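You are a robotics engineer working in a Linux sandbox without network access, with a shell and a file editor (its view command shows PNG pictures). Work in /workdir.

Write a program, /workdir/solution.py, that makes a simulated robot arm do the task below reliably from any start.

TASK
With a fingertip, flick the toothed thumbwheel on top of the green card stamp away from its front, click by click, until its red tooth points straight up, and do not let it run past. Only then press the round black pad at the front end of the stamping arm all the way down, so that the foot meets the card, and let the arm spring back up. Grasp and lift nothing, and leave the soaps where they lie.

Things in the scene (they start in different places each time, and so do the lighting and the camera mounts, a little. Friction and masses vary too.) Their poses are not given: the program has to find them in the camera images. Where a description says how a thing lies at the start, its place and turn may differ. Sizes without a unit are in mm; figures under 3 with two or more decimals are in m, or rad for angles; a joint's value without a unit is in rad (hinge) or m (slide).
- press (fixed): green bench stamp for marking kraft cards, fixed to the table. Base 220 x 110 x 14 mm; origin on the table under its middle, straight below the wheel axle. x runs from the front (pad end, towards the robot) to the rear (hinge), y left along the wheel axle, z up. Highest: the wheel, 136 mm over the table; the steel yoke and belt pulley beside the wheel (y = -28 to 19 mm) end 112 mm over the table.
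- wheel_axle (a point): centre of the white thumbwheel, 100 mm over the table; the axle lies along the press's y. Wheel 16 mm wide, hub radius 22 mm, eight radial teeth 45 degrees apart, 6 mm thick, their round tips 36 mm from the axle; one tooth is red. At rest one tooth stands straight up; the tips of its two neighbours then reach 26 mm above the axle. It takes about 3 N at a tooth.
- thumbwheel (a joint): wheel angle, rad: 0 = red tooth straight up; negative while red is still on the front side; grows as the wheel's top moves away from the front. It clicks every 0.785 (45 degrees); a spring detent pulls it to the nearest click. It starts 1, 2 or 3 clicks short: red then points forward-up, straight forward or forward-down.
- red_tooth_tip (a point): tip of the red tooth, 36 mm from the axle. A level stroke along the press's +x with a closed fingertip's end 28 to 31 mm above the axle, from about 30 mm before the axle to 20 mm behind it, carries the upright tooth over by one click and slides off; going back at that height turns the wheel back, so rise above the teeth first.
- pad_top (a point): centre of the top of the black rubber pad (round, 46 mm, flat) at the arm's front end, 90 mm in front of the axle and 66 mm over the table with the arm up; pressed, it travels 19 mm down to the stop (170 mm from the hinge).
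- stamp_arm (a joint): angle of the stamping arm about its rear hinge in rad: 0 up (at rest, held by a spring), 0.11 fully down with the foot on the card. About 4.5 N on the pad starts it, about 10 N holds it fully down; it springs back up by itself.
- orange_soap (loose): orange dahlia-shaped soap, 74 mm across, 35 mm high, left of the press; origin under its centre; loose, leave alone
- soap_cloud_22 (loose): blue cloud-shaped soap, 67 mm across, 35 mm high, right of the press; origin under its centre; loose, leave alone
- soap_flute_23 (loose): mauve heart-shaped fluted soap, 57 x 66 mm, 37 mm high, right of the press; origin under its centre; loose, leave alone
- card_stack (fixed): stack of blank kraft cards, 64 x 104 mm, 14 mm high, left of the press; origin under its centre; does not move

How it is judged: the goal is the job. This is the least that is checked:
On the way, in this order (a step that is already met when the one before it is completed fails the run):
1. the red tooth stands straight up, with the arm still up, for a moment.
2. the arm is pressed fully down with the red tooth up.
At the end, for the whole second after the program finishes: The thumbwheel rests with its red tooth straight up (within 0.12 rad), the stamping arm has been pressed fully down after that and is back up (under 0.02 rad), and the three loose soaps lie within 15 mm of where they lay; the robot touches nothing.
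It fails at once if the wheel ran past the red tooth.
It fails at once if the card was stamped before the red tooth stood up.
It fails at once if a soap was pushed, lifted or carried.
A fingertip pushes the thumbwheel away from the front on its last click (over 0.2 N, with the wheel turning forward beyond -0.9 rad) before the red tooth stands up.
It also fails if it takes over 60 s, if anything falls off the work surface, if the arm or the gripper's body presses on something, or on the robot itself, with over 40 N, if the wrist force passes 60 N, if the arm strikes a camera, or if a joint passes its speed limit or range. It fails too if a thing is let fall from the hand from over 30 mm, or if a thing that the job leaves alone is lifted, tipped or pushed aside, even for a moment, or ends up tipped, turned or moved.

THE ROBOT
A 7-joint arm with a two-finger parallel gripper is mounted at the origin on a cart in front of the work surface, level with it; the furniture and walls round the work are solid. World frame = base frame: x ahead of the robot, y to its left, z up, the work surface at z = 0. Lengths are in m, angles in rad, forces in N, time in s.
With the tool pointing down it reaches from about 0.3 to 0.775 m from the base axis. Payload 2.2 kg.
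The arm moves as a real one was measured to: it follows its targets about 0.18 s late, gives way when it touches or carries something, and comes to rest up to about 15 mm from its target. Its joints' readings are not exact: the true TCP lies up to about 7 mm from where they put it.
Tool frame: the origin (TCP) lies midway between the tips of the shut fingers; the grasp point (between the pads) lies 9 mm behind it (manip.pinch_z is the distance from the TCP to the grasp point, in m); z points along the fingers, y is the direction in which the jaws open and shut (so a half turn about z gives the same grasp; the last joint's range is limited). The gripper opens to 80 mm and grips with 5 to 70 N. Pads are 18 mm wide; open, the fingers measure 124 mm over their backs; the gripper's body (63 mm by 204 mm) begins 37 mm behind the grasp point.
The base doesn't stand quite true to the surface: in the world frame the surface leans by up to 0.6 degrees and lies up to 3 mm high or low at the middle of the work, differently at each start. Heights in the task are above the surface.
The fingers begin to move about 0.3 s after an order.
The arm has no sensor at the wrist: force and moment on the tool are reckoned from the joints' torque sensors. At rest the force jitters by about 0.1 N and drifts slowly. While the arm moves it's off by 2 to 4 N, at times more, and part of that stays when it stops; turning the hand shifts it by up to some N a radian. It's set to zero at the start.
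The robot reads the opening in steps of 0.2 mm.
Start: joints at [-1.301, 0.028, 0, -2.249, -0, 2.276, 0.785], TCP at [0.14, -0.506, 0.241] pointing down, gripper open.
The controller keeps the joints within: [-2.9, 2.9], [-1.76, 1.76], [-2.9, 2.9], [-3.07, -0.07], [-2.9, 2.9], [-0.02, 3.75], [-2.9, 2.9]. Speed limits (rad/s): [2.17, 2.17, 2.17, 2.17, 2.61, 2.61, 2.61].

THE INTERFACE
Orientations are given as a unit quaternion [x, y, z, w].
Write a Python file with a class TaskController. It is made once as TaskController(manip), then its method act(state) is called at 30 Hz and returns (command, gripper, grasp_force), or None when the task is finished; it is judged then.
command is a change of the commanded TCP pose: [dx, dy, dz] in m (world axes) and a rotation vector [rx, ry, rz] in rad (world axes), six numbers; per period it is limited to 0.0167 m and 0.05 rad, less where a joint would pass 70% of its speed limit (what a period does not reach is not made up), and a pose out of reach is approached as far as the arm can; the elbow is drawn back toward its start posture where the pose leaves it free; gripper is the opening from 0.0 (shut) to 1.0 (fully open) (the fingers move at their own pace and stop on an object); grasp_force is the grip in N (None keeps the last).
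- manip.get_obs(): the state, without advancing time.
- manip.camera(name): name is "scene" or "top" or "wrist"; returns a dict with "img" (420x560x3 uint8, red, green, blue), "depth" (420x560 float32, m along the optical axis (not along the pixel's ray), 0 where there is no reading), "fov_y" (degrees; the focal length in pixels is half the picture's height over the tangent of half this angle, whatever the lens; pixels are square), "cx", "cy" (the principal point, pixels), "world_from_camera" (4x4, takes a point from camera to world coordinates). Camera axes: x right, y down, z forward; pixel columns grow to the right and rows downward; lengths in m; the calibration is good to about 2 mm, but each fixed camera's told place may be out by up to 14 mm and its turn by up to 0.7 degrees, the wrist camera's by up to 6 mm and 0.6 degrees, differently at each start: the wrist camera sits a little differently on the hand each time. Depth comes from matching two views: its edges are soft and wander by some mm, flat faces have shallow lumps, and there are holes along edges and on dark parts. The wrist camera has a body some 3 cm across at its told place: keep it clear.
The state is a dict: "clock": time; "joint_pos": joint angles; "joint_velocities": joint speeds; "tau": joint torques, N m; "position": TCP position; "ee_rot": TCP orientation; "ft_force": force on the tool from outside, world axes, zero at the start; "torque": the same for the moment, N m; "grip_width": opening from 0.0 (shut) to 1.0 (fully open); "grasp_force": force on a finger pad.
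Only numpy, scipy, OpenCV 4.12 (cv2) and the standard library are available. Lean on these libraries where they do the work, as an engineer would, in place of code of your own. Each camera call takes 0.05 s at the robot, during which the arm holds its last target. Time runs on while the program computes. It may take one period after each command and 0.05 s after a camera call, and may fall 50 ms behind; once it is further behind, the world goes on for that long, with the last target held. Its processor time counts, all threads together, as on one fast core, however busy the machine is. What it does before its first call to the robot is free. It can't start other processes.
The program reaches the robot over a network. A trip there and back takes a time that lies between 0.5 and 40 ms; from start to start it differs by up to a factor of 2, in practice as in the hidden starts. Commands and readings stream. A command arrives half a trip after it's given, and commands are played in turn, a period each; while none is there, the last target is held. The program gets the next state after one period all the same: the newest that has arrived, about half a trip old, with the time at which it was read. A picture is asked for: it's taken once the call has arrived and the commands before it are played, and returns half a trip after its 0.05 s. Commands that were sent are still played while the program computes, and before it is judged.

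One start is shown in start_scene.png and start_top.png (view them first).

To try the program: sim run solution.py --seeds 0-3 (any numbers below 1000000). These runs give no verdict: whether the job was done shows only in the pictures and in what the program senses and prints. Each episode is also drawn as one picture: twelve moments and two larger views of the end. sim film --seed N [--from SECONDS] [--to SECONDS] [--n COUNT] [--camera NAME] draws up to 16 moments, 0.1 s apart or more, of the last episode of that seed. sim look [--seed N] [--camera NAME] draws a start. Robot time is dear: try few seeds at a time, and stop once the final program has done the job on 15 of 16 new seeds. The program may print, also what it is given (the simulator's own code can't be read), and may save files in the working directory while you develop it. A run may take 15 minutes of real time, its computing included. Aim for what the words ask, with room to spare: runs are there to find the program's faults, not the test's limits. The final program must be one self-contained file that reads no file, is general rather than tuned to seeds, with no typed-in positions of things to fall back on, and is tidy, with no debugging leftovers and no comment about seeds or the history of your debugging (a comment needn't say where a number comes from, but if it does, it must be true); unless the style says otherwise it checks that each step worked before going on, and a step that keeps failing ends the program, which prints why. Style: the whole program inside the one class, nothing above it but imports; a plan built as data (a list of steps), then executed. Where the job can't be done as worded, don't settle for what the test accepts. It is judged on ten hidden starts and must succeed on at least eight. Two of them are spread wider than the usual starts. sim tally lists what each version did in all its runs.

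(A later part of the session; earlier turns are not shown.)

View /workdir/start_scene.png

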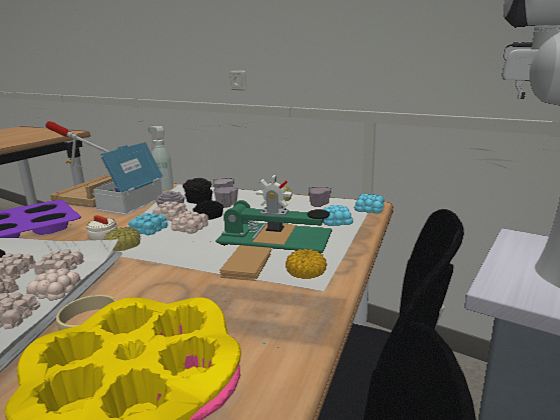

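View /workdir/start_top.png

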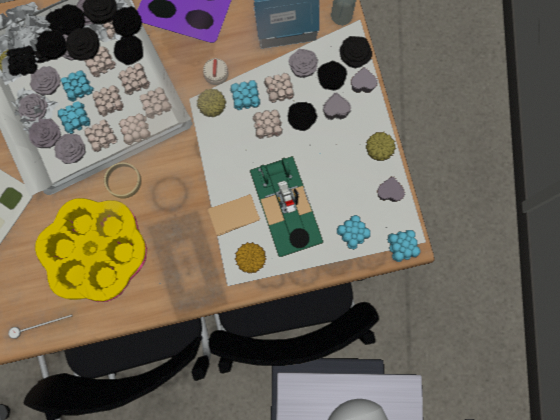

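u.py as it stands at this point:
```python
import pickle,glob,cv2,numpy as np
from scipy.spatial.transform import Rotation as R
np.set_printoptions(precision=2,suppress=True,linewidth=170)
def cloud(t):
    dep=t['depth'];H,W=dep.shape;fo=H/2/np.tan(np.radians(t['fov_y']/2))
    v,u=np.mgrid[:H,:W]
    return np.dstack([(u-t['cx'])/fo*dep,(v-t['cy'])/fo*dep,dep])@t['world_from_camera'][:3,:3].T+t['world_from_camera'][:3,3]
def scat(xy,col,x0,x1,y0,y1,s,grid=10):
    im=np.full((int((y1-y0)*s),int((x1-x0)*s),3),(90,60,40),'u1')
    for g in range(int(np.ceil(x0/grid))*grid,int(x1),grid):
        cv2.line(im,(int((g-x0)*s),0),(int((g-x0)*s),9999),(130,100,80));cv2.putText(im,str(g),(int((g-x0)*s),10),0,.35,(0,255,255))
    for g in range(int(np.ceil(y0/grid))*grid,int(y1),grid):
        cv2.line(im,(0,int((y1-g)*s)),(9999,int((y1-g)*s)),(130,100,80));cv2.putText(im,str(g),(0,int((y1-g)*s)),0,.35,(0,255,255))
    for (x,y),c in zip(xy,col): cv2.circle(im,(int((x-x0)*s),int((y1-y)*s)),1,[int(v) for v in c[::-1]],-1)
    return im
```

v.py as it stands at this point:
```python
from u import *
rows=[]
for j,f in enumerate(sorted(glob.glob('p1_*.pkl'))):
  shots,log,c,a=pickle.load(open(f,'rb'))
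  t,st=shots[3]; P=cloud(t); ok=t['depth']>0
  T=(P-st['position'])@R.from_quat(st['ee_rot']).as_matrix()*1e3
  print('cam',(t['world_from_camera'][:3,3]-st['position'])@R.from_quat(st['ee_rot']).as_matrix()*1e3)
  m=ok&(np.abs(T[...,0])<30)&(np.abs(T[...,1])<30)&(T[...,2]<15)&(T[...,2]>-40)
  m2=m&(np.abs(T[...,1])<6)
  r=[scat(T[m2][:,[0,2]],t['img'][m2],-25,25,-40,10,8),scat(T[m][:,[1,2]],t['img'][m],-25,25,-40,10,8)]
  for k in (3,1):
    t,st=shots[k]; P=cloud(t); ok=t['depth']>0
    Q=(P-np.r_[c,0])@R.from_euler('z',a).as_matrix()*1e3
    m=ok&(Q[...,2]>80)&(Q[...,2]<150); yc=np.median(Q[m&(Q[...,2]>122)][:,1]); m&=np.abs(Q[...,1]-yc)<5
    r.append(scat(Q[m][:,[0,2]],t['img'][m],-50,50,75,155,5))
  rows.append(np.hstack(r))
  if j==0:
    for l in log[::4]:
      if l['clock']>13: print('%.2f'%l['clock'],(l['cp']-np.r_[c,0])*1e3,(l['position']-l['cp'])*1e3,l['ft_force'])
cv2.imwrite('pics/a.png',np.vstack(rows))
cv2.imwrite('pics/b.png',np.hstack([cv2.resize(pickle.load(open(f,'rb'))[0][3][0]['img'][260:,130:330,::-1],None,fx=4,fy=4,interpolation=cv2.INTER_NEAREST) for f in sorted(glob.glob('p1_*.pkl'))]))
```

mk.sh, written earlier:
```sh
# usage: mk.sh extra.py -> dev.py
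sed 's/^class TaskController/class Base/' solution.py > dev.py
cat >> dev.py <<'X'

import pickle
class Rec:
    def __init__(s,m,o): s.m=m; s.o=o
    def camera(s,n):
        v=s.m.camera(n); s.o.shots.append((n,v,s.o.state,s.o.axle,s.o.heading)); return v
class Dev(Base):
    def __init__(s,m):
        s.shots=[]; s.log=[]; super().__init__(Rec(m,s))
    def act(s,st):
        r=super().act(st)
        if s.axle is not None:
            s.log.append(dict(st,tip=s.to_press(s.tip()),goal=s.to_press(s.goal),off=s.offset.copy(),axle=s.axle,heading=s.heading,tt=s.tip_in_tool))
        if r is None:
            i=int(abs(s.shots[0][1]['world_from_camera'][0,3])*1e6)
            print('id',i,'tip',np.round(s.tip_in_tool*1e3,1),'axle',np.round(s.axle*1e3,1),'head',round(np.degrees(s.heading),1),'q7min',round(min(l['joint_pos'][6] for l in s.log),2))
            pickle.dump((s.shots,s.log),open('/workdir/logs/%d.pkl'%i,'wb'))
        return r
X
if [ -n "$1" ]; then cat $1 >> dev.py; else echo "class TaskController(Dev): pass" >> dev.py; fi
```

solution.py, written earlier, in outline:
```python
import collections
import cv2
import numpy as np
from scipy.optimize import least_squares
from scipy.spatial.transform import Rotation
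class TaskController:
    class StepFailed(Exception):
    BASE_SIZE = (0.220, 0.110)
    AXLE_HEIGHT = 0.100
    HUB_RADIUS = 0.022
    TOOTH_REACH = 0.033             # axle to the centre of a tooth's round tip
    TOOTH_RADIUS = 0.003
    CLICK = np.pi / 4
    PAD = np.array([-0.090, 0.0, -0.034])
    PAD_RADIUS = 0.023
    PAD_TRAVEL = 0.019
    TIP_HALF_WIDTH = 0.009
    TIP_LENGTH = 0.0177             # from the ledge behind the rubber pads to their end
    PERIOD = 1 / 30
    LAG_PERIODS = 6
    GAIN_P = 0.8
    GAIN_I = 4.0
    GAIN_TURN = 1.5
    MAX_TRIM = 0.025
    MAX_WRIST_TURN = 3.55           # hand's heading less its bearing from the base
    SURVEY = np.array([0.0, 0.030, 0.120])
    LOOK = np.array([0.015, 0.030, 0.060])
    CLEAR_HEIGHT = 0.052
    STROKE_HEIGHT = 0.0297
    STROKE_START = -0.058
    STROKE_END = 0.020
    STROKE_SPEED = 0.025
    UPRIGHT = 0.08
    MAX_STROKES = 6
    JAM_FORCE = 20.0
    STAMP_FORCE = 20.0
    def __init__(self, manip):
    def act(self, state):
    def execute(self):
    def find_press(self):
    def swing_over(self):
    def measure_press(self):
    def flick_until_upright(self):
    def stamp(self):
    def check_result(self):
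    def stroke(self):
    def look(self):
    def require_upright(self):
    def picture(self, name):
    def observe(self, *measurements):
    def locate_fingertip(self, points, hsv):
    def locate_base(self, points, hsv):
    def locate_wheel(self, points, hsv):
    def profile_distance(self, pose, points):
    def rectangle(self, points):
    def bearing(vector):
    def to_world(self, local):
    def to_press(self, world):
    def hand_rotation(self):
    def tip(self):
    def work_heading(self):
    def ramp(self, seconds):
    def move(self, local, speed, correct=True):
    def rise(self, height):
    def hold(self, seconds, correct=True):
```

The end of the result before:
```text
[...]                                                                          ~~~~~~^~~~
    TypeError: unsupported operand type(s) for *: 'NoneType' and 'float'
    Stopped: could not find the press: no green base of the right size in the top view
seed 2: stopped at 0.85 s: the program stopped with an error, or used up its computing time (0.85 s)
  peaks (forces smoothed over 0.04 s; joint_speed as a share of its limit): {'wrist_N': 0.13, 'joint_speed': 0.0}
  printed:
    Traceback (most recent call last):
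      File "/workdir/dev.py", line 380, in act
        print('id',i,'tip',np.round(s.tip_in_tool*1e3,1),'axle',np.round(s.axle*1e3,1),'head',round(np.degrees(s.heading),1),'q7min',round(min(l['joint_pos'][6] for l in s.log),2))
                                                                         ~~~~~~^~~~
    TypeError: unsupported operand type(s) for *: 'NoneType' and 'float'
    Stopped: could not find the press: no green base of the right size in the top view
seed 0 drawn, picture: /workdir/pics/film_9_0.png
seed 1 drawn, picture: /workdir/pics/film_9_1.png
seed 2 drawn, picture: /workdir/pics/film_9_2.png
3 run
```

```bash
cd /workdir; cat > v.py <<'E'
from u import *
from solution import TaskController as T
r=[]
for f in sorted(glob.glob('d0_*.pkl')):
    t=pickle.load(open(f,'rb'))['top']
    class M: camera=lambda s,n:t
    c=T(M()); points,hsv=c.picture('top')
    green = cv2.inRange(hsv, (58, 80, 25), (88, 255, 255))
    green = cv2.morphologyEx(green, cv2.MORPH_OPEN, np.ones((2, 2), np.uint8))
    count, labels = cv2.connectedComponents(cv2.dilate(green, np.ones((17, 17), np.uint8)))
    usable = (green > 0) & (np.abs(points[..., 2] - 0.04) < 0.08)
    for l in range(1,count):
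        b=points[usable&(labels==l)]
        if len(b)>3: print(f,len(b),c.rectangle(b),np.percentile(hsv[usable&(labels==l)],[2,50,98],axis=0).T.ravel())
    r.append(green)
    m=(points[...,0]>.05)&(points[...,0]<.33)&(points[...,1]>.12)&(points[...,1]<.5)&(points[...,2]>.05)
    print('chair',np.percentile(points[m],[1,50,99.5],axis=0).T.ravel())
cv2.imwrite('pics/b.png',np.hstack(r))
E
python3 v.py
```

```text
d0_228264.pkl 1119 (array([0.62, 0.08]), [0.10634275525808334, 0.08426842093467712], np.float64(1.2198979552499472)) [ 42.72  75.    77.    16.   131.   140.    50.36  93.   148.  ]
d0_228264.pkl 1274 (array([0.5 , 0.13]), [0.10582594573497772, 0.08539721369743347], np.float64(1.1959915570926327)) [ 33.46  76.    77.    16.   132.   140.    39.46  92.   144.  ]
chair [0.1  0.19 0.21 0.12 0.27 0.5  0.05 0.07 0.09]
d0_231071.pkl 1161 (array([0.6 , 0.11]), [0.10620301216840744, 0.08332627266645432], np.float64(-1.3427905224370622)) [ 63.   76.   81.8  17.  124.  132.   55.  109.  147. ]
d0_231071.pkl 1279 (array([0.47, 0.08]), [0.106022909283638, 0.08485882729291916], np.float64(-1.3493571286711412)) [ 48.    77.    78.    14.56 125.   132.    44.24 115.   148.  ]
chair [0.08 0.16 0.33 0.12 0.39 0.5  0.05 0.07 0.08]
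d0_247836.pkl 1240 (array([0.53, 0.23]), [0.10634635388851166, 0.08129139989614487], np.float64(1.5144510286637636)) [ 53.    75.    76.22  16.   128.   136.    53.78  93.   142.  ]
d0_247836.pkl 1332 (array([0.4 , 0.24]), [0.10654036700725555, 0.08211593329906464], np.float64(1.4969295592199137)) [ 39.62  74.    76.    24.62 128.   135.    42.86  98.   127.76]
chair [0.09 0.18 0.2  0.12 0.36 0.5  0.05 0.07 0.09]
d0_248932.pkl 1225 (array([0.58, 0.22]), [0.10655780881643295, 0.08427916467189789], np.float64(1.5210443497325263)) [ 42.  74.  76.  27. 131. 140.  62. 106. 150.]
d0_248932.pkl 1338 (array([0.45, 0.23]), [0.10645348578691483, 0.08427508920431137], np.float64(1.50355577032814)) [ 38.    74.    76.    26.   133.   141.    53.   107.   147.26]
chair [0.08 0.17 0.18 0.12 0.24 0.5  0.05 0.06 0.08]
```

```bash
cd /workdir; sed -i 's/np.ones((2, 2)/np.ones((3, 3)/; s/np.ones((17, 17)/np.ones((35, 35)/' solution.py v.py; python3 v.py | grep d0 && sh mk.sh x1.py && sim run dev.py --seeds 0-2
```

```text
d0_228264.pkl 2365 (array([0.56, 0.11]), [0.21804089844226837, 0.10648036003112793], np.float64(-0.37661332239853684)) [ 72.  76.  77.  90. 132. 141.  52.  92.  98.]
d0_231071.pkl 2423 (array([0.54, 0.1 ]), [0.22097240388393402, 0.10662882775068283], np.float64(0.23359498053758365)) [ 74.    77.    78.    90.   125.   133.    61.44 112.   119.  ]
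d0_247836.pkl 2555 (array([0.47, 0.24]), [0.2174101024866104, 0.10735809057950974], np.float64(-0.07137924195879441)) [ 72.  75.  76.  93. 128. 136.  59.  95. 102.]
d0_248932.pkl 2540 (array([0.52, 0.23]), [0.22165371477603912, 0.10725365579128265], np.float64(-0.05750390636337288)) [ 70.  74.  76.  96. 132. 141.  64. 107. 114.]
seed 0: ran (26.82 s, 0.12 s of it while the program computed)
  peaks (forces smoothed over 0.04 s; joint_speed as a share of its limit): {'wrist_N': 7.33, 'joint_speed': 0.25}
  printed:
    Red tooth at -46 degrees
    Red tooth at -46 degrees
    [8.1 0.1 7.7] [  5.7 -12.6  -0.5]
    [ 5.7 -1.6  4.3] [  5.4 -10.7   0.3]
    [8.4 0.2 0.3] [  4.7 -11.6   0.8]
    [ 8.9  0.8 -3.5] [  3.3 -10.5   4.8]
    [ 8.6  0.8 -7.8] [  3.1 -10.7   6.6]
    Done: red tooth up, card stamped, arm back up.
    id 247836 tip [-4.   2.7 -3.7] axle [471.7 240.5 110. ] head -3.4 q7min -1.84
seed 1: ran (26.91 s)
  peaks (forces smoothed over 0.04 s; joint_speed as a share of its limit): {'wrist_N': 10.76, 'joint_speed': 0.28}
  printed:
    Red tooth at -113 degrees
    Red tooth at -113 degrees
    [8.  0.2 7.7] [-7.3  2.   1.2]
    [ 5.8 -1.4  4.2] [-8.2  1.2 -0.4]
    [ 6.8 -0.6  0.3] [-12.3  -0.8   6.5]
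    [ 8.1  0.1 -3.4] [-14.    2.1   8. ]
    [ 8.   0.2 -8. ] [-13.5   2.7   8.7]
    Done: red tooth up, card stamped, arm back up.
    id 248932 tip [-3.4 -3.7 -2.1] axle [534.1 204.6 104.3] head -2.9 q7min -1.93
seed 2: ran (26.91 s)
  peaks (forces smoothed over 0.04 s; joint_speed as a share of its limit): {'wrist_N': 10.94, 'joint_speed': 0.28}
  printed:
    Red tooth at -91 degrees
    Red tooth at -91 degrees
    [ 8.  -0.1  7.7] [-2.8  0.4  1.4]
    [ 6.  -1.5  3.6] [-2.9 -0.9 -0. ]
    [ 7.1 -0.6  0. ] [-7.5 -1.7  4.6]
    [ 7.1 -0.4 -4.1] [-9.3 -3.4  6.7]
    [ 7.5  0.  -8.1] [-11.4  -1.7   9.7]
    Done: red tooth up, card stamped, arm back up.
    id 228264 tip [-5.8  0.8 -0.3] axle [563.4  97.9 101.8] head -21.8 q7min -1.81
seed 0 drawn, picture: /workdir/pics/film_12_0.png
seed 1 drawn, picture: /workdir/pics/film_12_1.png
seed 2 drawn, picture: /workdir/pics/film_12_2.png
3 run
```

```bash
cd /workdir; cat > v.py <<'E'
from u import *
from solution import TaskController as T
rows=[]
for f in sorted(glob.glob('logs/*.pkl')):
    shots,log=pickle.load(open(f,'rb')); tt=log[-1]['tt']; print(f,tt*1e3)
    r=[]
    for n,t,st,ax,hd in shots[1:]:
        P=cloud(t); ok=t['depth']>0; Rh=R.from_quat(st['ee_rot'])
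        tip=st['position']+Rh.apply(tt)
        Rz=R.from_euler('z',hd).as_matrix()
        Q=(P-log[-1]['axle'])@Rz*1e3; tq=(tip-log[-1]['axle'])@Rz*1e3
        hsv=cv2.cvtColor(t['img'],cv2.COLOR_RGB2HSV)
        L=((P-st['position'])@Rh.as_matrix()-tt)*1e3
        m=ok&(np.hypot(Q[...,0]+90,Q[...,1])<20)&(np.abs(Q[...,2]+38)<12)&(L[...,0]>10)
        A=np.c_[np.ones(m.sum()),Q[m][:,0]-tq[0]-9 if tq[2]<0 else Q[m][:,0]+90,Q[m][:,1]]
        w=np.linalg.lstsq(A,Q[m][:,2],rcond=None)[0] if m.sum()>10 else np.zeros(3)
        led=ok&(np.abs(L[...,0])<7)&(np.abs(L[...,1])<6)&(np.abs(L[...,2]+17.7)<3)
        tb=ok&(np.abs(Q[...,2]+100)<6)&(np.abs(Q[...,0])<130)&(np.abs(Q[...,1])<130)
        print('tip',tq,'padplane',w,m.sum(),'gap %.2f'%(tq[2]-w[0]),'ledge %.2f'%np.median(L[led][:,2]),'table %.1f'%np.median(Q[tb][:,2]),st['ft_force'])
    rows.append(np.hstack([shots[k][1]['img'][...,::-1] for k in (1,2,-1)]))
    if '2478' in f or '2282' in f:
      for l in log[::4]:
        if 8.5<l['clock']<14.5: print('%.2f'%l['clock'],l['goal']*1e3,l['tip']*1e3,l['off']*1e3,np.degrees((R.from_quat(l['ee_rot'])*R.from_euler('xz',[np.pi,np.pi+l['heading']]).inv()).as_rotvec()))
cv2.imwrite('pics/b.png',np.vstack(rows))
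E
python3 v.py
```

View /workdir/pics/b.png

```text
logs/228264.pkl [-5.8   0.77 -0.28]
tip [ -4.91  34.34 119.23] padplane [-36.18   0.05  -0.  ] 1976 gap 155.41 ledge -17.39 table -100.7 [-3.06 -0.4  -0.45]
tip [21.66 29.33 59.33] padplane [-36.23   0.02   0.  ] 3741 gap 95.56 ledge -17.45 table -100.9 [-3.7  -1.3  -0.75]
tip [15.3  37.33 60.48] padplane [-35.94   0.02   0.01] 3812 gap 96.43 ledge -17.47 table -100.8 [-2.66 -0.54 -1.04]
tip [-81.98  -0.14 -26.25] padplane [-33.68   0.02   0.02] 3138 gap 7.43 ledge -17.50 table -99.9 [-2.79  0.41  1.44]
tip [-83.96  -1.54 -30.37] padplane [-33.61   0.03   0.02] 2835 gap 3.24 ledge -17.51 table -100.0 [-2.92 -0.92 -0.  ]
tip [-82.86  -0.57 -33.96] padplane [-33.99   0.02   0.02] 3315 gap 0.04 ledge -17.49 table -100.0 [-7.46 -1.72  4.59]
tip [-82.92  -0.4  -38.1 ] padplane [-38.02   0.04   0.02] 3395 gap -0.08 ledge -17.56 table -100.0 [-9.26 -3.38  6.67]
tip [-82.49   0.02 -42.09] padplane [-41.67   0.08   0.02] 3486 gap -0.42 ledge -17.47 table -100.0 [-11.41  -1.69   9.67]
8.63 [-58.   -0.   46.5] [-61.96  -0.88  60.21] [  2.04   0.14 -10.12] [-0.01 -0.57  0.56]
8.77 [-58.  -0.  46.] [-60.73  -1.28  49.23] [ 3.02  0.63 -7.25] [ 0.12 -0.47  0.4 ]
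8.90 [-58.  -0.  46.] [-60.03  -2.93  39.14] [4.54 2.78 1.61] [ 0.16 -0.16  0.16]
9.03 [-57.29  -0.    46.  ] [-58.62  -2.15  38.65] [4.53 3.75 6.27] [ 0.16 -0.22  0.15]
9.17 [-55.44   0.    46.  ] [-55.17   2.23  43.27] [-0.05  1.47  4.97] [ 0.25 -0.71  0.3 ]
9.30 [-52.45  -0.    46.  ] [-54.08   3.66  45.96] [-2.41 -0.83  3.23] [ 0.26 -0.79  0.3 ]
9.43 [-49.02   0.    46.  ] [-53.29   1.6   45.9 ] [-1.78 -0.77  3.27] [ 0.17 -0.67  0.08]
9.57 [-45.59  -0.    46.  ] [-51.7   -1.48  45.66] [0.65 1.11 3.6 ] [ 0.07 -0.57 -0.27]
9.70 [-42.16  -0.    46.  ] [-49.85  -2.89  46.6 ] [3.76 2.56 2.82] [ 0.   -0.52 -0.49]
9.83 [-38.73   0.    46.  ] [-46.83  -1.7   49.64] [ 5.61  2.11 -0.91] [-0.04 -0.57 -0.55]
9.97 [-35.29  -0.    46.  ] [-42.61   0.07  50.98] [ 5.85  0.79 -4.54] [-0.05 -0.61 -0.61]
10.10 [-31.86  -0.    46.  ] [-38.09   0.13  48.06] [ 5.7   0.64 -4.03] [-0.07 -0.48 -0.57]
10.23 [-28.43   0.    46.  ] [-33.93  -0.79  43.95] [ 5.83  1.66 -0.41] [-0.12 -0.24 -0.48]
10.37 [-25.  -0.  46.] [-30.05  -0.61  43.19] [5.61 2.04 1.73] [-0.12 -0.1  -0.38]
10.50 [-21.57  -0.    46.  ] [-26.51   0.42  46.21] [ 5.13  1.33 -0.1 ] [-0.1  -0.07 -0.28]
10.63 [-18.14  -0.    46.  ] [-23.38   0.82  49.01] [ 5.05  0.58 -3.49] [-0.07 -0.1  -0.2 ]
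10.77 [-14.71  -0.    46.  ] [-20.54   0.11  48.24] [ 5.83  0.63 -4.39] [-0.06 -0.09 -0.13]
10.90 [-11.28   0.    46.  ] [-17.5   -0.67  45.23] [ 6.94  1.11 -2.18] [-0.08  0.07 -0.08]
11.03 [-7.85 -0.   46.  ] [-13.31  -0.19  43.74] [6.65 1.07 0.04] [-0.06  0.06 -0.04]
11.17 [-4.42 -0.   46.  ] [-9.06  0.7  45.04] [ 5.58  0.51 -0.14] [-0.05  0.03 -0.02]
11.30 [-0.99 -0.   46.  ] [-5.67  0.88 47.2 ] [ 5.1   0.04 -2.09] [-0.04 -0.01 -0.01]
11.43 [ 2.44 -0.   46.  ] [-2.98  0.36 47.68] [ 5.68 -0.07 -3.38] [-0.04 -0.04  0.01]
11.57 [ 5.87 -0.   46.  ] [-0.14 -0.13 46.24] [ 6.6  -0.04 -2.7 ] [-0.05 -0.03  0.02]
11.70 [ 9.3 -0.  46. ] [ 3.48 -0.01 44.84] [ 6.84 -0.18 -1.19] [-0.06  0.    0.03]
11.83 [12.73  0.   46.  ] [ 7.52  0.44 45.  ] [ 6.35 -0.52 -0.68] [-0.07  0.03  0.03]
11.97 [16.08 -0.   46.  ] [11.25  0.7  46.28] [ 5.84 -0.91 -1.58] [-0.08  0.02  0.03]
12.10 [18.5 -0.  46. ] [14.37  0.57 47.05] [ 5.94 -1.21 -2.66] [-0.09  0.    0.03]
12.23 [19.79 -0.   46.  ] [17.07  0.32 46.47] [ 6.3  -1.37 -2.61] [-0.09  0.    0.04]
12.37 [20. -0. 46.] [19.41  0.25 45.3 ] [ 5.97 -1.32 -1.54] [-0.09  0.03  0.04]
12.50 [20. -0. 46.] [20.94  0.36 44.83] [ 4.96 -1.18 -0.58] [-0.08  0.06  0.04]
12.63 [20.   -0.   48.72] [21.34  0.54 45.25] [ 3.9  -1.19 -0.42] [-0.06  0.08  0.03]
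12.77 [20.   -0.   55.78] [21.39  0.61 45.44] [ 3.03 -1.25  0.55] [-0.05  0.1   0.02]
12.90 [20.   -0.   63.93] [21.85  0.88 46.49] [ 1.67 -1.36  5.54] [-0.05  0.18  0.01]
13.03 [20.   -0.   67.73] [22.69  1.32 52.05] [-0.51 -1.54 12.08] [-0.07  0.26  0.  ]
13.17 [19.73  1.64 67.56] [22.75  1.27 63.54] [-2.2  -1.58 10.62] [-0.08  0.23 -0.03]
13.30 [18.73  7.64 65.96] [22.3   0.97 74.47] [-3.12 -1.29  1.47] [-0.05  0.06 -0.06]
13.43 [17.05 17.73 63.27] [22.06  1.3  76.12] [-3.46  2.55 -5.44] [-0.02  0.02 -0.05]
13.57 [15.68 25.91 61.09] [18.33  5.08 70.29] [-0.02  8.24 -6.41] [-0.01  0.51  0.38]
13.70 [15.05 29.73 60.07] [11.88 15.73 61.41] [ 6.06  9.62 -2.39] [0.13 0.79 1.38]
13.83 [15. 30. 60.] [ 8.58 28.14 56.87] [ 7.44  8.74 -1.1 ] [0.22 0.79 1.85]
13.97 [15. 30. 60.] [11.87 35.38 58.45] [ 7.44  8.74 -1.1 ] [0.33 0.31 1.86]
14.10 [15. 30. 60.] [14.54 37.1  60.2 ] [ 7.44  8.74 -1.1 ] [0.4  0.   1.83]
14.23 [15. 30. 60.] [15.06 37.45 60.66] [ 7.44  8.74 -1.1 ] [ 0.41 -0.07  1.82]
14.45 [13.14 29.28 59.99] [15.26 37.31 60.34] [-1.59 -1.88 -3.26] [ 0.41 -0.05  1.82]
logs/247836.pkl [-4.04  2.67 -3.67]
tip [  0.54  32.45 116.77] padplane [-35.73   0.05  -0.05] 2240 gap 152.49 ledge -17.38 table -99.2 [  4.23 -11.94  -1.46]
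tip [23.07 30.44 55.84] padplane [-36.22   0.03  -0.02] 4171 gap 92.06 ledge -17.35 table -99.7 [  3.87 -11.22  -0.54]
tip [14.07 34.2  59.51] padplane [-35.91   0.03  -0.03] 4658 gap 95.42 ledge -17.42 table -99.7 [  3.03 -10.23  -0.77]
tip [-81.95   0.13 -26.33] padplane [-34.55   0.02   0.  ] 3726 gap 8.22 ledge -17.43 table -100.0 [  5.74 -12.55  -0.54]
tip [-84.27  -1.63 -29.74] padplane [-34.77   0.01   0.  ] 3236 gap 5.03 ledge -17.45 table -100.1 [  5.44 -10.65   0.28]
tip [-81.61   0.23 -33.67] padplane [-34.65   0.02   0.  ] 4295 gap 0.99 ledge -17.67 table -100.1 [  4.74 -11.57   0.75]
tip [-81.09   0.79 -37.51] padplane [-37.21   0.04   0.  ] 4541 gap -0.30 ledge -17.44 table -100.2 [  3.32 -10.52   4.77]
tip [-81.41   0.78 -41.78] padplane [-41.03   0.07   0.01] 4479 gap -0.74 ledge -17.43 table -100.3 [  3.15 -10.69   6.57]
8.54 [-58.    0.   46.5] [-60.67  -2.03  57.94] [-3.01 -0.08 -9.08] [ 0.15 -0.57  0.04]
8.68 [-58.   0.  46.] [-60.88  -0.99  46.87] [-1.34 -0.3  -4.72] [ 0.29 -0.34  0.07]
8.81 [-58.   0.  46.] [-61.04  -1.57  39.82] [0.45 0.7  2.02] [ 0.25 -0.03 -0.03]
8.94 [-57.29   0.    46.  ] [-59.86  -1.86  40.16] [0.91 1.96 5.1 ] [ 0.27 -0.1  -0.13]
9.07 [-55.44   0.    46.  ] [-57.18   0.08  42.68] [-0.98  0.91  5.39] [ 0.45 -0.45 -0.1 ]
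9.21 [-52.45   0.    46.  ] [-55.75   1.31  44.52] [-1.69 -0.58  5.  ] [ 0.51 -0.61 -0.07]
9.34 [-49.02   0.    46.  ] [-55.09   0.48  44.91] [-0.12 -0.49  5.31] [ 0.45 -0.57 -0.14]
9.47 [-45.59   0.    46.  ] [-52.93  -1.2   45.95] [1.93 1.03 4.79] [ 0.39 -0.53 -0.2 ]
9.61 [-42.16   0.    46.  ] [-49.2   -1.94  48.71] [2.88 2.52 1.73] [ 0.37 -0.57 -0.24]
9.74 [-38.73   0.    46.  ] [-45.52  -1.39  51.11] [ 3.62  2.94 -2.54] [ 0.39 -0.64 -0.24]
9.88 [-35.29   0.    46.  ] [-42.32  -0.32  49.77] [ 4.72  2.38 -3.92] [ 0.39 -0.57 -0.2 ]
10.01 [-31.86   0.    46.  ] [-38.81  -0.07  46.  ] [ 5.67  2.18 -1.66] [ 0.3  -0.3  -0.17]
10.14 [-28.43   0.    46.  ] [-33.98  -0.28  43.96] [5.09 2.48 0.78] [ 0.26 -0.16 -0.16]
10.28 [-25.   0.  46.] [-29.36  -0.27  45.21] [3.93 2.7  0.56] [ 0.2  -0.07 -0.15]
10.41 [-21.57   0.    46.  ] [-26.15   0.19  47.54] [ 3.68  2.35 -1.68] [ 0.17 -0.07 -0.11]
10.54 [-18.14   0.    46.  ] [-23.88   0.51  47.99] [ 4.65  1.8  -3.12] [ 0.17 -0.08 -0.07]
10.68 [-14.71   0.    46.  ] [-21.08   0.13  46.38] [ 5.74  1.87 -2.41] [ 0.13 -0.02 -0.05]
10.81 [-11.28   0.    46.  ] [-16.9   -0.31  44.93] [ 5.61  2.32 -0.92] [ 0.11  0.01 -0.05]
10.94 [-7.85  0.   46.  ] [-12.55  -0.13  45.09] [ 4.8   2.36 -0.46] [ 0.09  0.04 -0.05]
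11.07 [-4.42 -0.   46.  ] [-9.07  0.35 46.26] [ 4.43  1.9  -1.29] [ 0.07  0.04 -0.04]
11.21 [-0.99 -0.   46.  ] [-6.24  0.44 46.91] [ 4.82  1.56 -2.21] [ 0.07  0.02 -0.02]
11.34 [ 2.44 -0.   46.  ] [-3.25  0.09 46.46] [ 5.41  1.68 -2.22] [ 0.06  0.01 -0.01]
11.47 [ 5.87 -0.   46.  ] [ 0.3  -0.14 45.67] [ 5.59  1.9  -1.57] [ 0.03  0.01 -0.  ]
11.61 [ 9.3 -0.  46. ] [ 4.1   0.06 45.48] [ 5.39  1.78 -1.14] [0.01 0.02 0.01]
11.74 [12.73 -0.   46.  ] [ 7.69  0.37 45.93] [ 5.2   1.4  -1.35] [-0.01  0.02  0.02]
11.88 [16.08 -0.   46.  ] [10.96  0.4  46.36] [ 5.3   1.14 -1.82] [-0.03  0.01  0.03]
12.01 [18.5 -0.  46. ] [14.15  0.23 46.32] [ 5.6   1.1  -1.99] [-0.05 -0.01  0.05]
12.14 [19.79 -0.   46.  ] [17.26  0.12 45.9 ] [ 5.66  1.11 -1.69] [-0.08 -0.02  0.06]
12.28 [20. -0. 46.] [19.75  0.22 45.53] [ 5.04  0.97 -1.21] [-0.1  -0.01  0.07]
12.41 [20. -0. 46.] [20.98  0.37 45.48] [ 4.17  0.73 -0.89] [-0.12  0.01  0.07]
12.54 [20.   -0.   48.72] [21.05  0.38 45.54] [ 3.54  0.56 -0.68] [-0.13  0.03  0.08]
12.68 [20.   -0.   55.78] [20.99  0.34 45.56] [3.04 0.44 0.35] [-0.14  0.06  0.08]
12.81 [20.   -0.   63.93] [21.61  0.65 46.75] [ 1.84 -0.    5.12] [-0.19  0.15  0.08]
12.94 [20.   -0.   67.73] [22.87  1.26 52.3 ] [-0.52 -0.91 11.52] [-0.27  0.26  0.07]
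13.07 [19.73  1.64 67.56] [23.11  1.22 63.32] [-2.43 -1.47 10.44] [-0.3   0.23  0.07]
13.21 [18.73  7.64 65.96] [22.63  0.86 73.56] [-3.55 -1.36  2.2 ] [-0.25  0.04  0.07]
13.34 [17.05 17.73 63.27] [21.8   2.31 75.1 ] [-4.7   1.   -4.06] [-0.23 -0.02  0.24]
13.47 [15.68 25.91 61.09] [17.82  7.15 70.26] [-2.87  5.65 -5.57] [-0.41  0.37  0.88]
13.61 [15.05 29.73 60.07] [12.58 16.47 62.5 ] [ 1.42  9.25 -2.84] [-0.45  0.57  1.74]
13.74 [15. 30. 60.] [ 9.52 26.59 57.61] [ 2.76  9.3  -1.74] [-0.39  0.59  1.98]
13.88 [15. 30. 60.] [11.72 32.62 58.21] [ 2.76  9.3  -1.74] [-0.23  0.34  1.9 ]
14.01 [15. 30. 60.] [13.84 34.05 59.5 ] [ 2.76  9.3  -1.74] [-0.12  0.13  1.82]
14.14 [15. 30. 60.] [14.28 34.31 59.92] [ 2.76  9.3  -1.74] [-0.09  0.08  1.8 ]
14.41 [12.7  29.28 59.75] [14.07 34.19 59.51] [-0.62  0.14 -2.28] [-0.09  0.08  1.8 ]
logs/248932.pkl [-3.43 -3.73 -2.05]
tip [-24.05  45.2  118.24] padplane [-35.22   0.04  -0.05] 2163 gap 153.46 ledge -17.39 table -99.3 [-7.76  3.6   0.64]
tip [21.57 26.14 57.82] padplane [-35.87   0.02  -0.02] 4268 gap 93.69 ledge -17.45 table -100.1 [-6.57  4.81  0.41]
tip [12.55 33.34 60.04] padplane [-35.54   0.02  -0.02] 4560 gap 95.58 ledge -17.48 table -99.9 [-7.62  3.87  0.17]
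tip [-81.98   0.21 -26.33] padplane [-33.74   0.01  -0.  ] 3674 gap 7.41 ledge -17.48 table -99.1 [-7.26  2.02  1.19]
tip [-84.22  -1.37 -29.8 ] padplane [-33.7    0.01  -0.  ] 3235 gap 3.90 ledge -17.48 table -99.2 [-8.17  1.18 -0.4 ]
tip [-83.18  -0.6  -33.74] padplane [-33.92   0.01  -0.  ] 3747 gap 0.18 ledge -17.49 table -99.1 [-12.33  -0.84   6.45]
tip [-81.91   0.13 -37.44] padplane [-37.38   0.04   0.  ] 4179 gap -0.06 ledge -17.49 table -99.2 [-14.01   2.07   8.01]
tip [-82.05   0.22 -42.02] padplane [-41.8    0.06   0.  ] 4135 gap -0.22 ledge -17.52 table -99.2 [-13.53   2.67   8.73]
```

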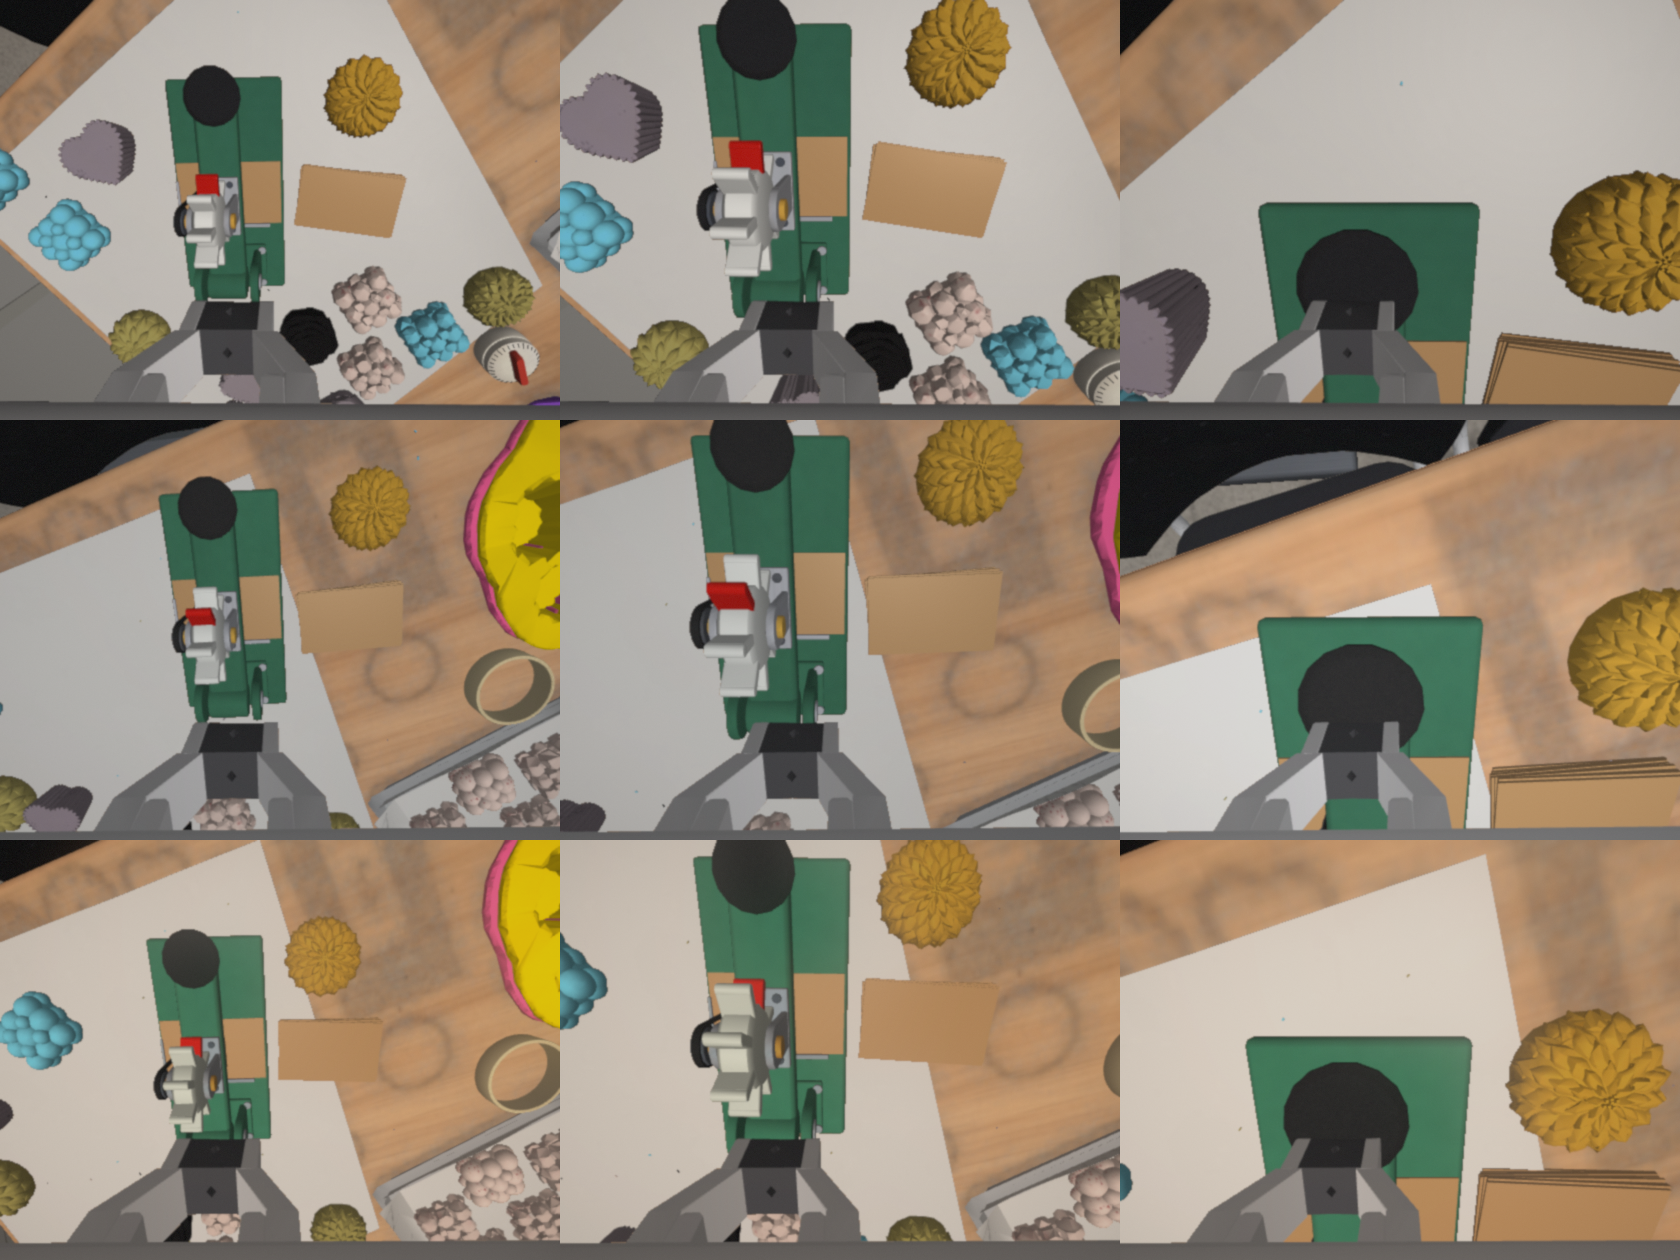

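```bash
cd /workdir; cat > idn.py <<'E'
from u import *
from scipy.optimize import least_squares
from scipy import signal
for f in sorted(glob.glob('logs/*.pkl')):
    shots,log=pickle.load(open(f,'rb'))
    t=np.array([l['clock'] for l in log]); Rz=R.from_euler('z',log[-1]['heading']).as_matrix()
    U=np.array([l['goal']+l['off']@Rz for l in log])*1e3; Y=np.array([l['tip'] for l in log])*1e3; G=np.array([l['goal'] for l in log])*1e3
    i0=np.where((np.abs(G[:,2]-46)<.01)&(G[:,0]>-42))[0]; a,b=i0[0],i0[-1]-6
    def sim(p,u):
        tt=np.arange(len(u))/30; ud=np.interp(tt-p[0],tt,u)
        return signal.lsim(([p[1]**2],[1,2*p[1]*p[2],p[1]**2]),ud-ud[0],tt)[1]+ud[0]
    def res(p):
        y=sim(p,U[a-40:b,2])[40:]; r=Y[a:b,2]-y; x=np.linspace(-1,1,len(r)); return r-np.polyval(np.polyfit(x,r,2),x)
    r=least_squares(res,[.08,12,.8]); print(f,r.x,np.std(r.fun))
    d=Y[a-40:b,2]-sim(r.x,U[a-40:b,2]); print(np.c_[Y[a-40:b,0],d][10::5].T)
    print(np.array([l['joint_pos'] for l in log[a-40:b:15]]).round(3).tolist())
E
python3 idn.py
```

```text
logs/228264.pkl [  0.27 138.18   3.23] 0.4786119616832659
[[-61.05 -60.03 -57.71 -54.29 -53.61 -51.7  -49.21 -44.82 -39.18 -33.93 -29.13 -24.9  -21.22 -17.5  -12.2   -7.23  -3.63  -0.14   4.48   9.46  13.63  17.07]
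 [  0.37   0.21   1.07  -3.53  -5.86  -4.05  -2.03   1.25   1.66   1.4    1.73   1.9    1.6    1.61   2.08   1.95   1.65   1.64   1.93   2.02   1.86   1.7 ]]
[[0.09, 0.127, 0.141, -2.349, -0.035, 2.479, -1.721], [0.113, 0.188, 0.117, -2.349, -0.035, 2.539, -1.721], [0.13, 0.19, 0.102, -2.326, -0.032, 2.527, -1.721], [0.136, 0.193, 0.083, -2.303, -0.032, 2.505, -1.721], [0.138, 0.242, 0.066, -2.25, -0.03, 2.493, -1.743], [0.138, 0.263, 0.054, -2.213, -0.024, 2.474, -1.765], [0.138, 0.287, 0.043, -2.168, -0.02, 2.455, -1.781], [0.138, 0.318, 0.031, -2.126, -0.017, 2.443, -1.795]]
logs/247836.pkl [  0.23 791.13  37.83] 0.32899848915686675
[[-60.85 -61.04 -59.23 -56.22 -55.32 -52.93 -48.23 -43.88 -39.83 -33.98 -28.42 -25.   -21.9  -16.9  -11.59  -7.63  -4.05   0.3    5.03   9.36  13.35  17.26]
 [  1.43  -0.24  -0.94  -4.04  -5.89  -5.07  -1.71   0.83   0.84   1.02   1.54   1.7    1.37   1.39   1.62   1.7    1.55   1.52   1.64   1.7    1.65   1.56]]
[[0.369, 0.009, 0.164, -2.481, -0.012, 2.493, -1.755], [0.393, 0.074, 0.138, -2.494, -0.012, 2.57, -1.755], [0.411, 0.073, 0.118, -2.48, -0.012, 2.566, -1.756], [0.42, 0.08, 0.094, -2.449, -0.012, 2.542, -1.769], [0.424, 0.127, 0.074, -2.397, -0.012, 2.527, -1.787], [0.427, 0.153, 0.059, -2.362, -0.012, 2.516, -1.801], [0.427, 0.177, 0.048, -2.322, -0.012, 2.499, -1.813], [0.427, 0.206, 0.036, -2.28, -0.012, 2.486, -1.826]]
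logs/248932.pkl [  0.25 700.39  17.17] 0.15064853056939093
[[-60.22 -59.87 -59.35 -57.02 -55.42 -53.34 -49.3  -43.84 -38.49 -33.41 -28.96 -25.46 -21.62 -16.37 -11.53  -7.86  -4.16   0.46   5.27   9.38  13.2   17.26]
 [  1.24   1.04  -0.72  -4.78  -5.88  -3.57   0.45   1.76   1.47   1.47   1.69   1.63   1.63   1.84   1.8    1.66   1.66   1.83   1.87   1.78   1.74   1.79]]
[[0.276, 0.127, 0.142, -2.342, -0.035, 2.471, -1.862], [0.298, 0.188, 0.118, -2.347, -0.035, 2.535, -1.862], [0.314, 0.181, 0.103, -2.338, -0.034, 2.532, -1.862], [0.323, 0.198, 0.085, -2.298, -0.033, 2.508, -1.87], [0.325, 0.238, 0.071, -2.243, -0.029, 2.482, -1.888], [0.327, 0.272, 0.059, -2.201, -0.026, 2.472, -1.902], [0.327, 0.295, 0.05, -2.159, -0.023, 2.453, -1.913], [0.327, 0.324, 0.042, -2.111, -0.021, 2.434, -1.923]]
```

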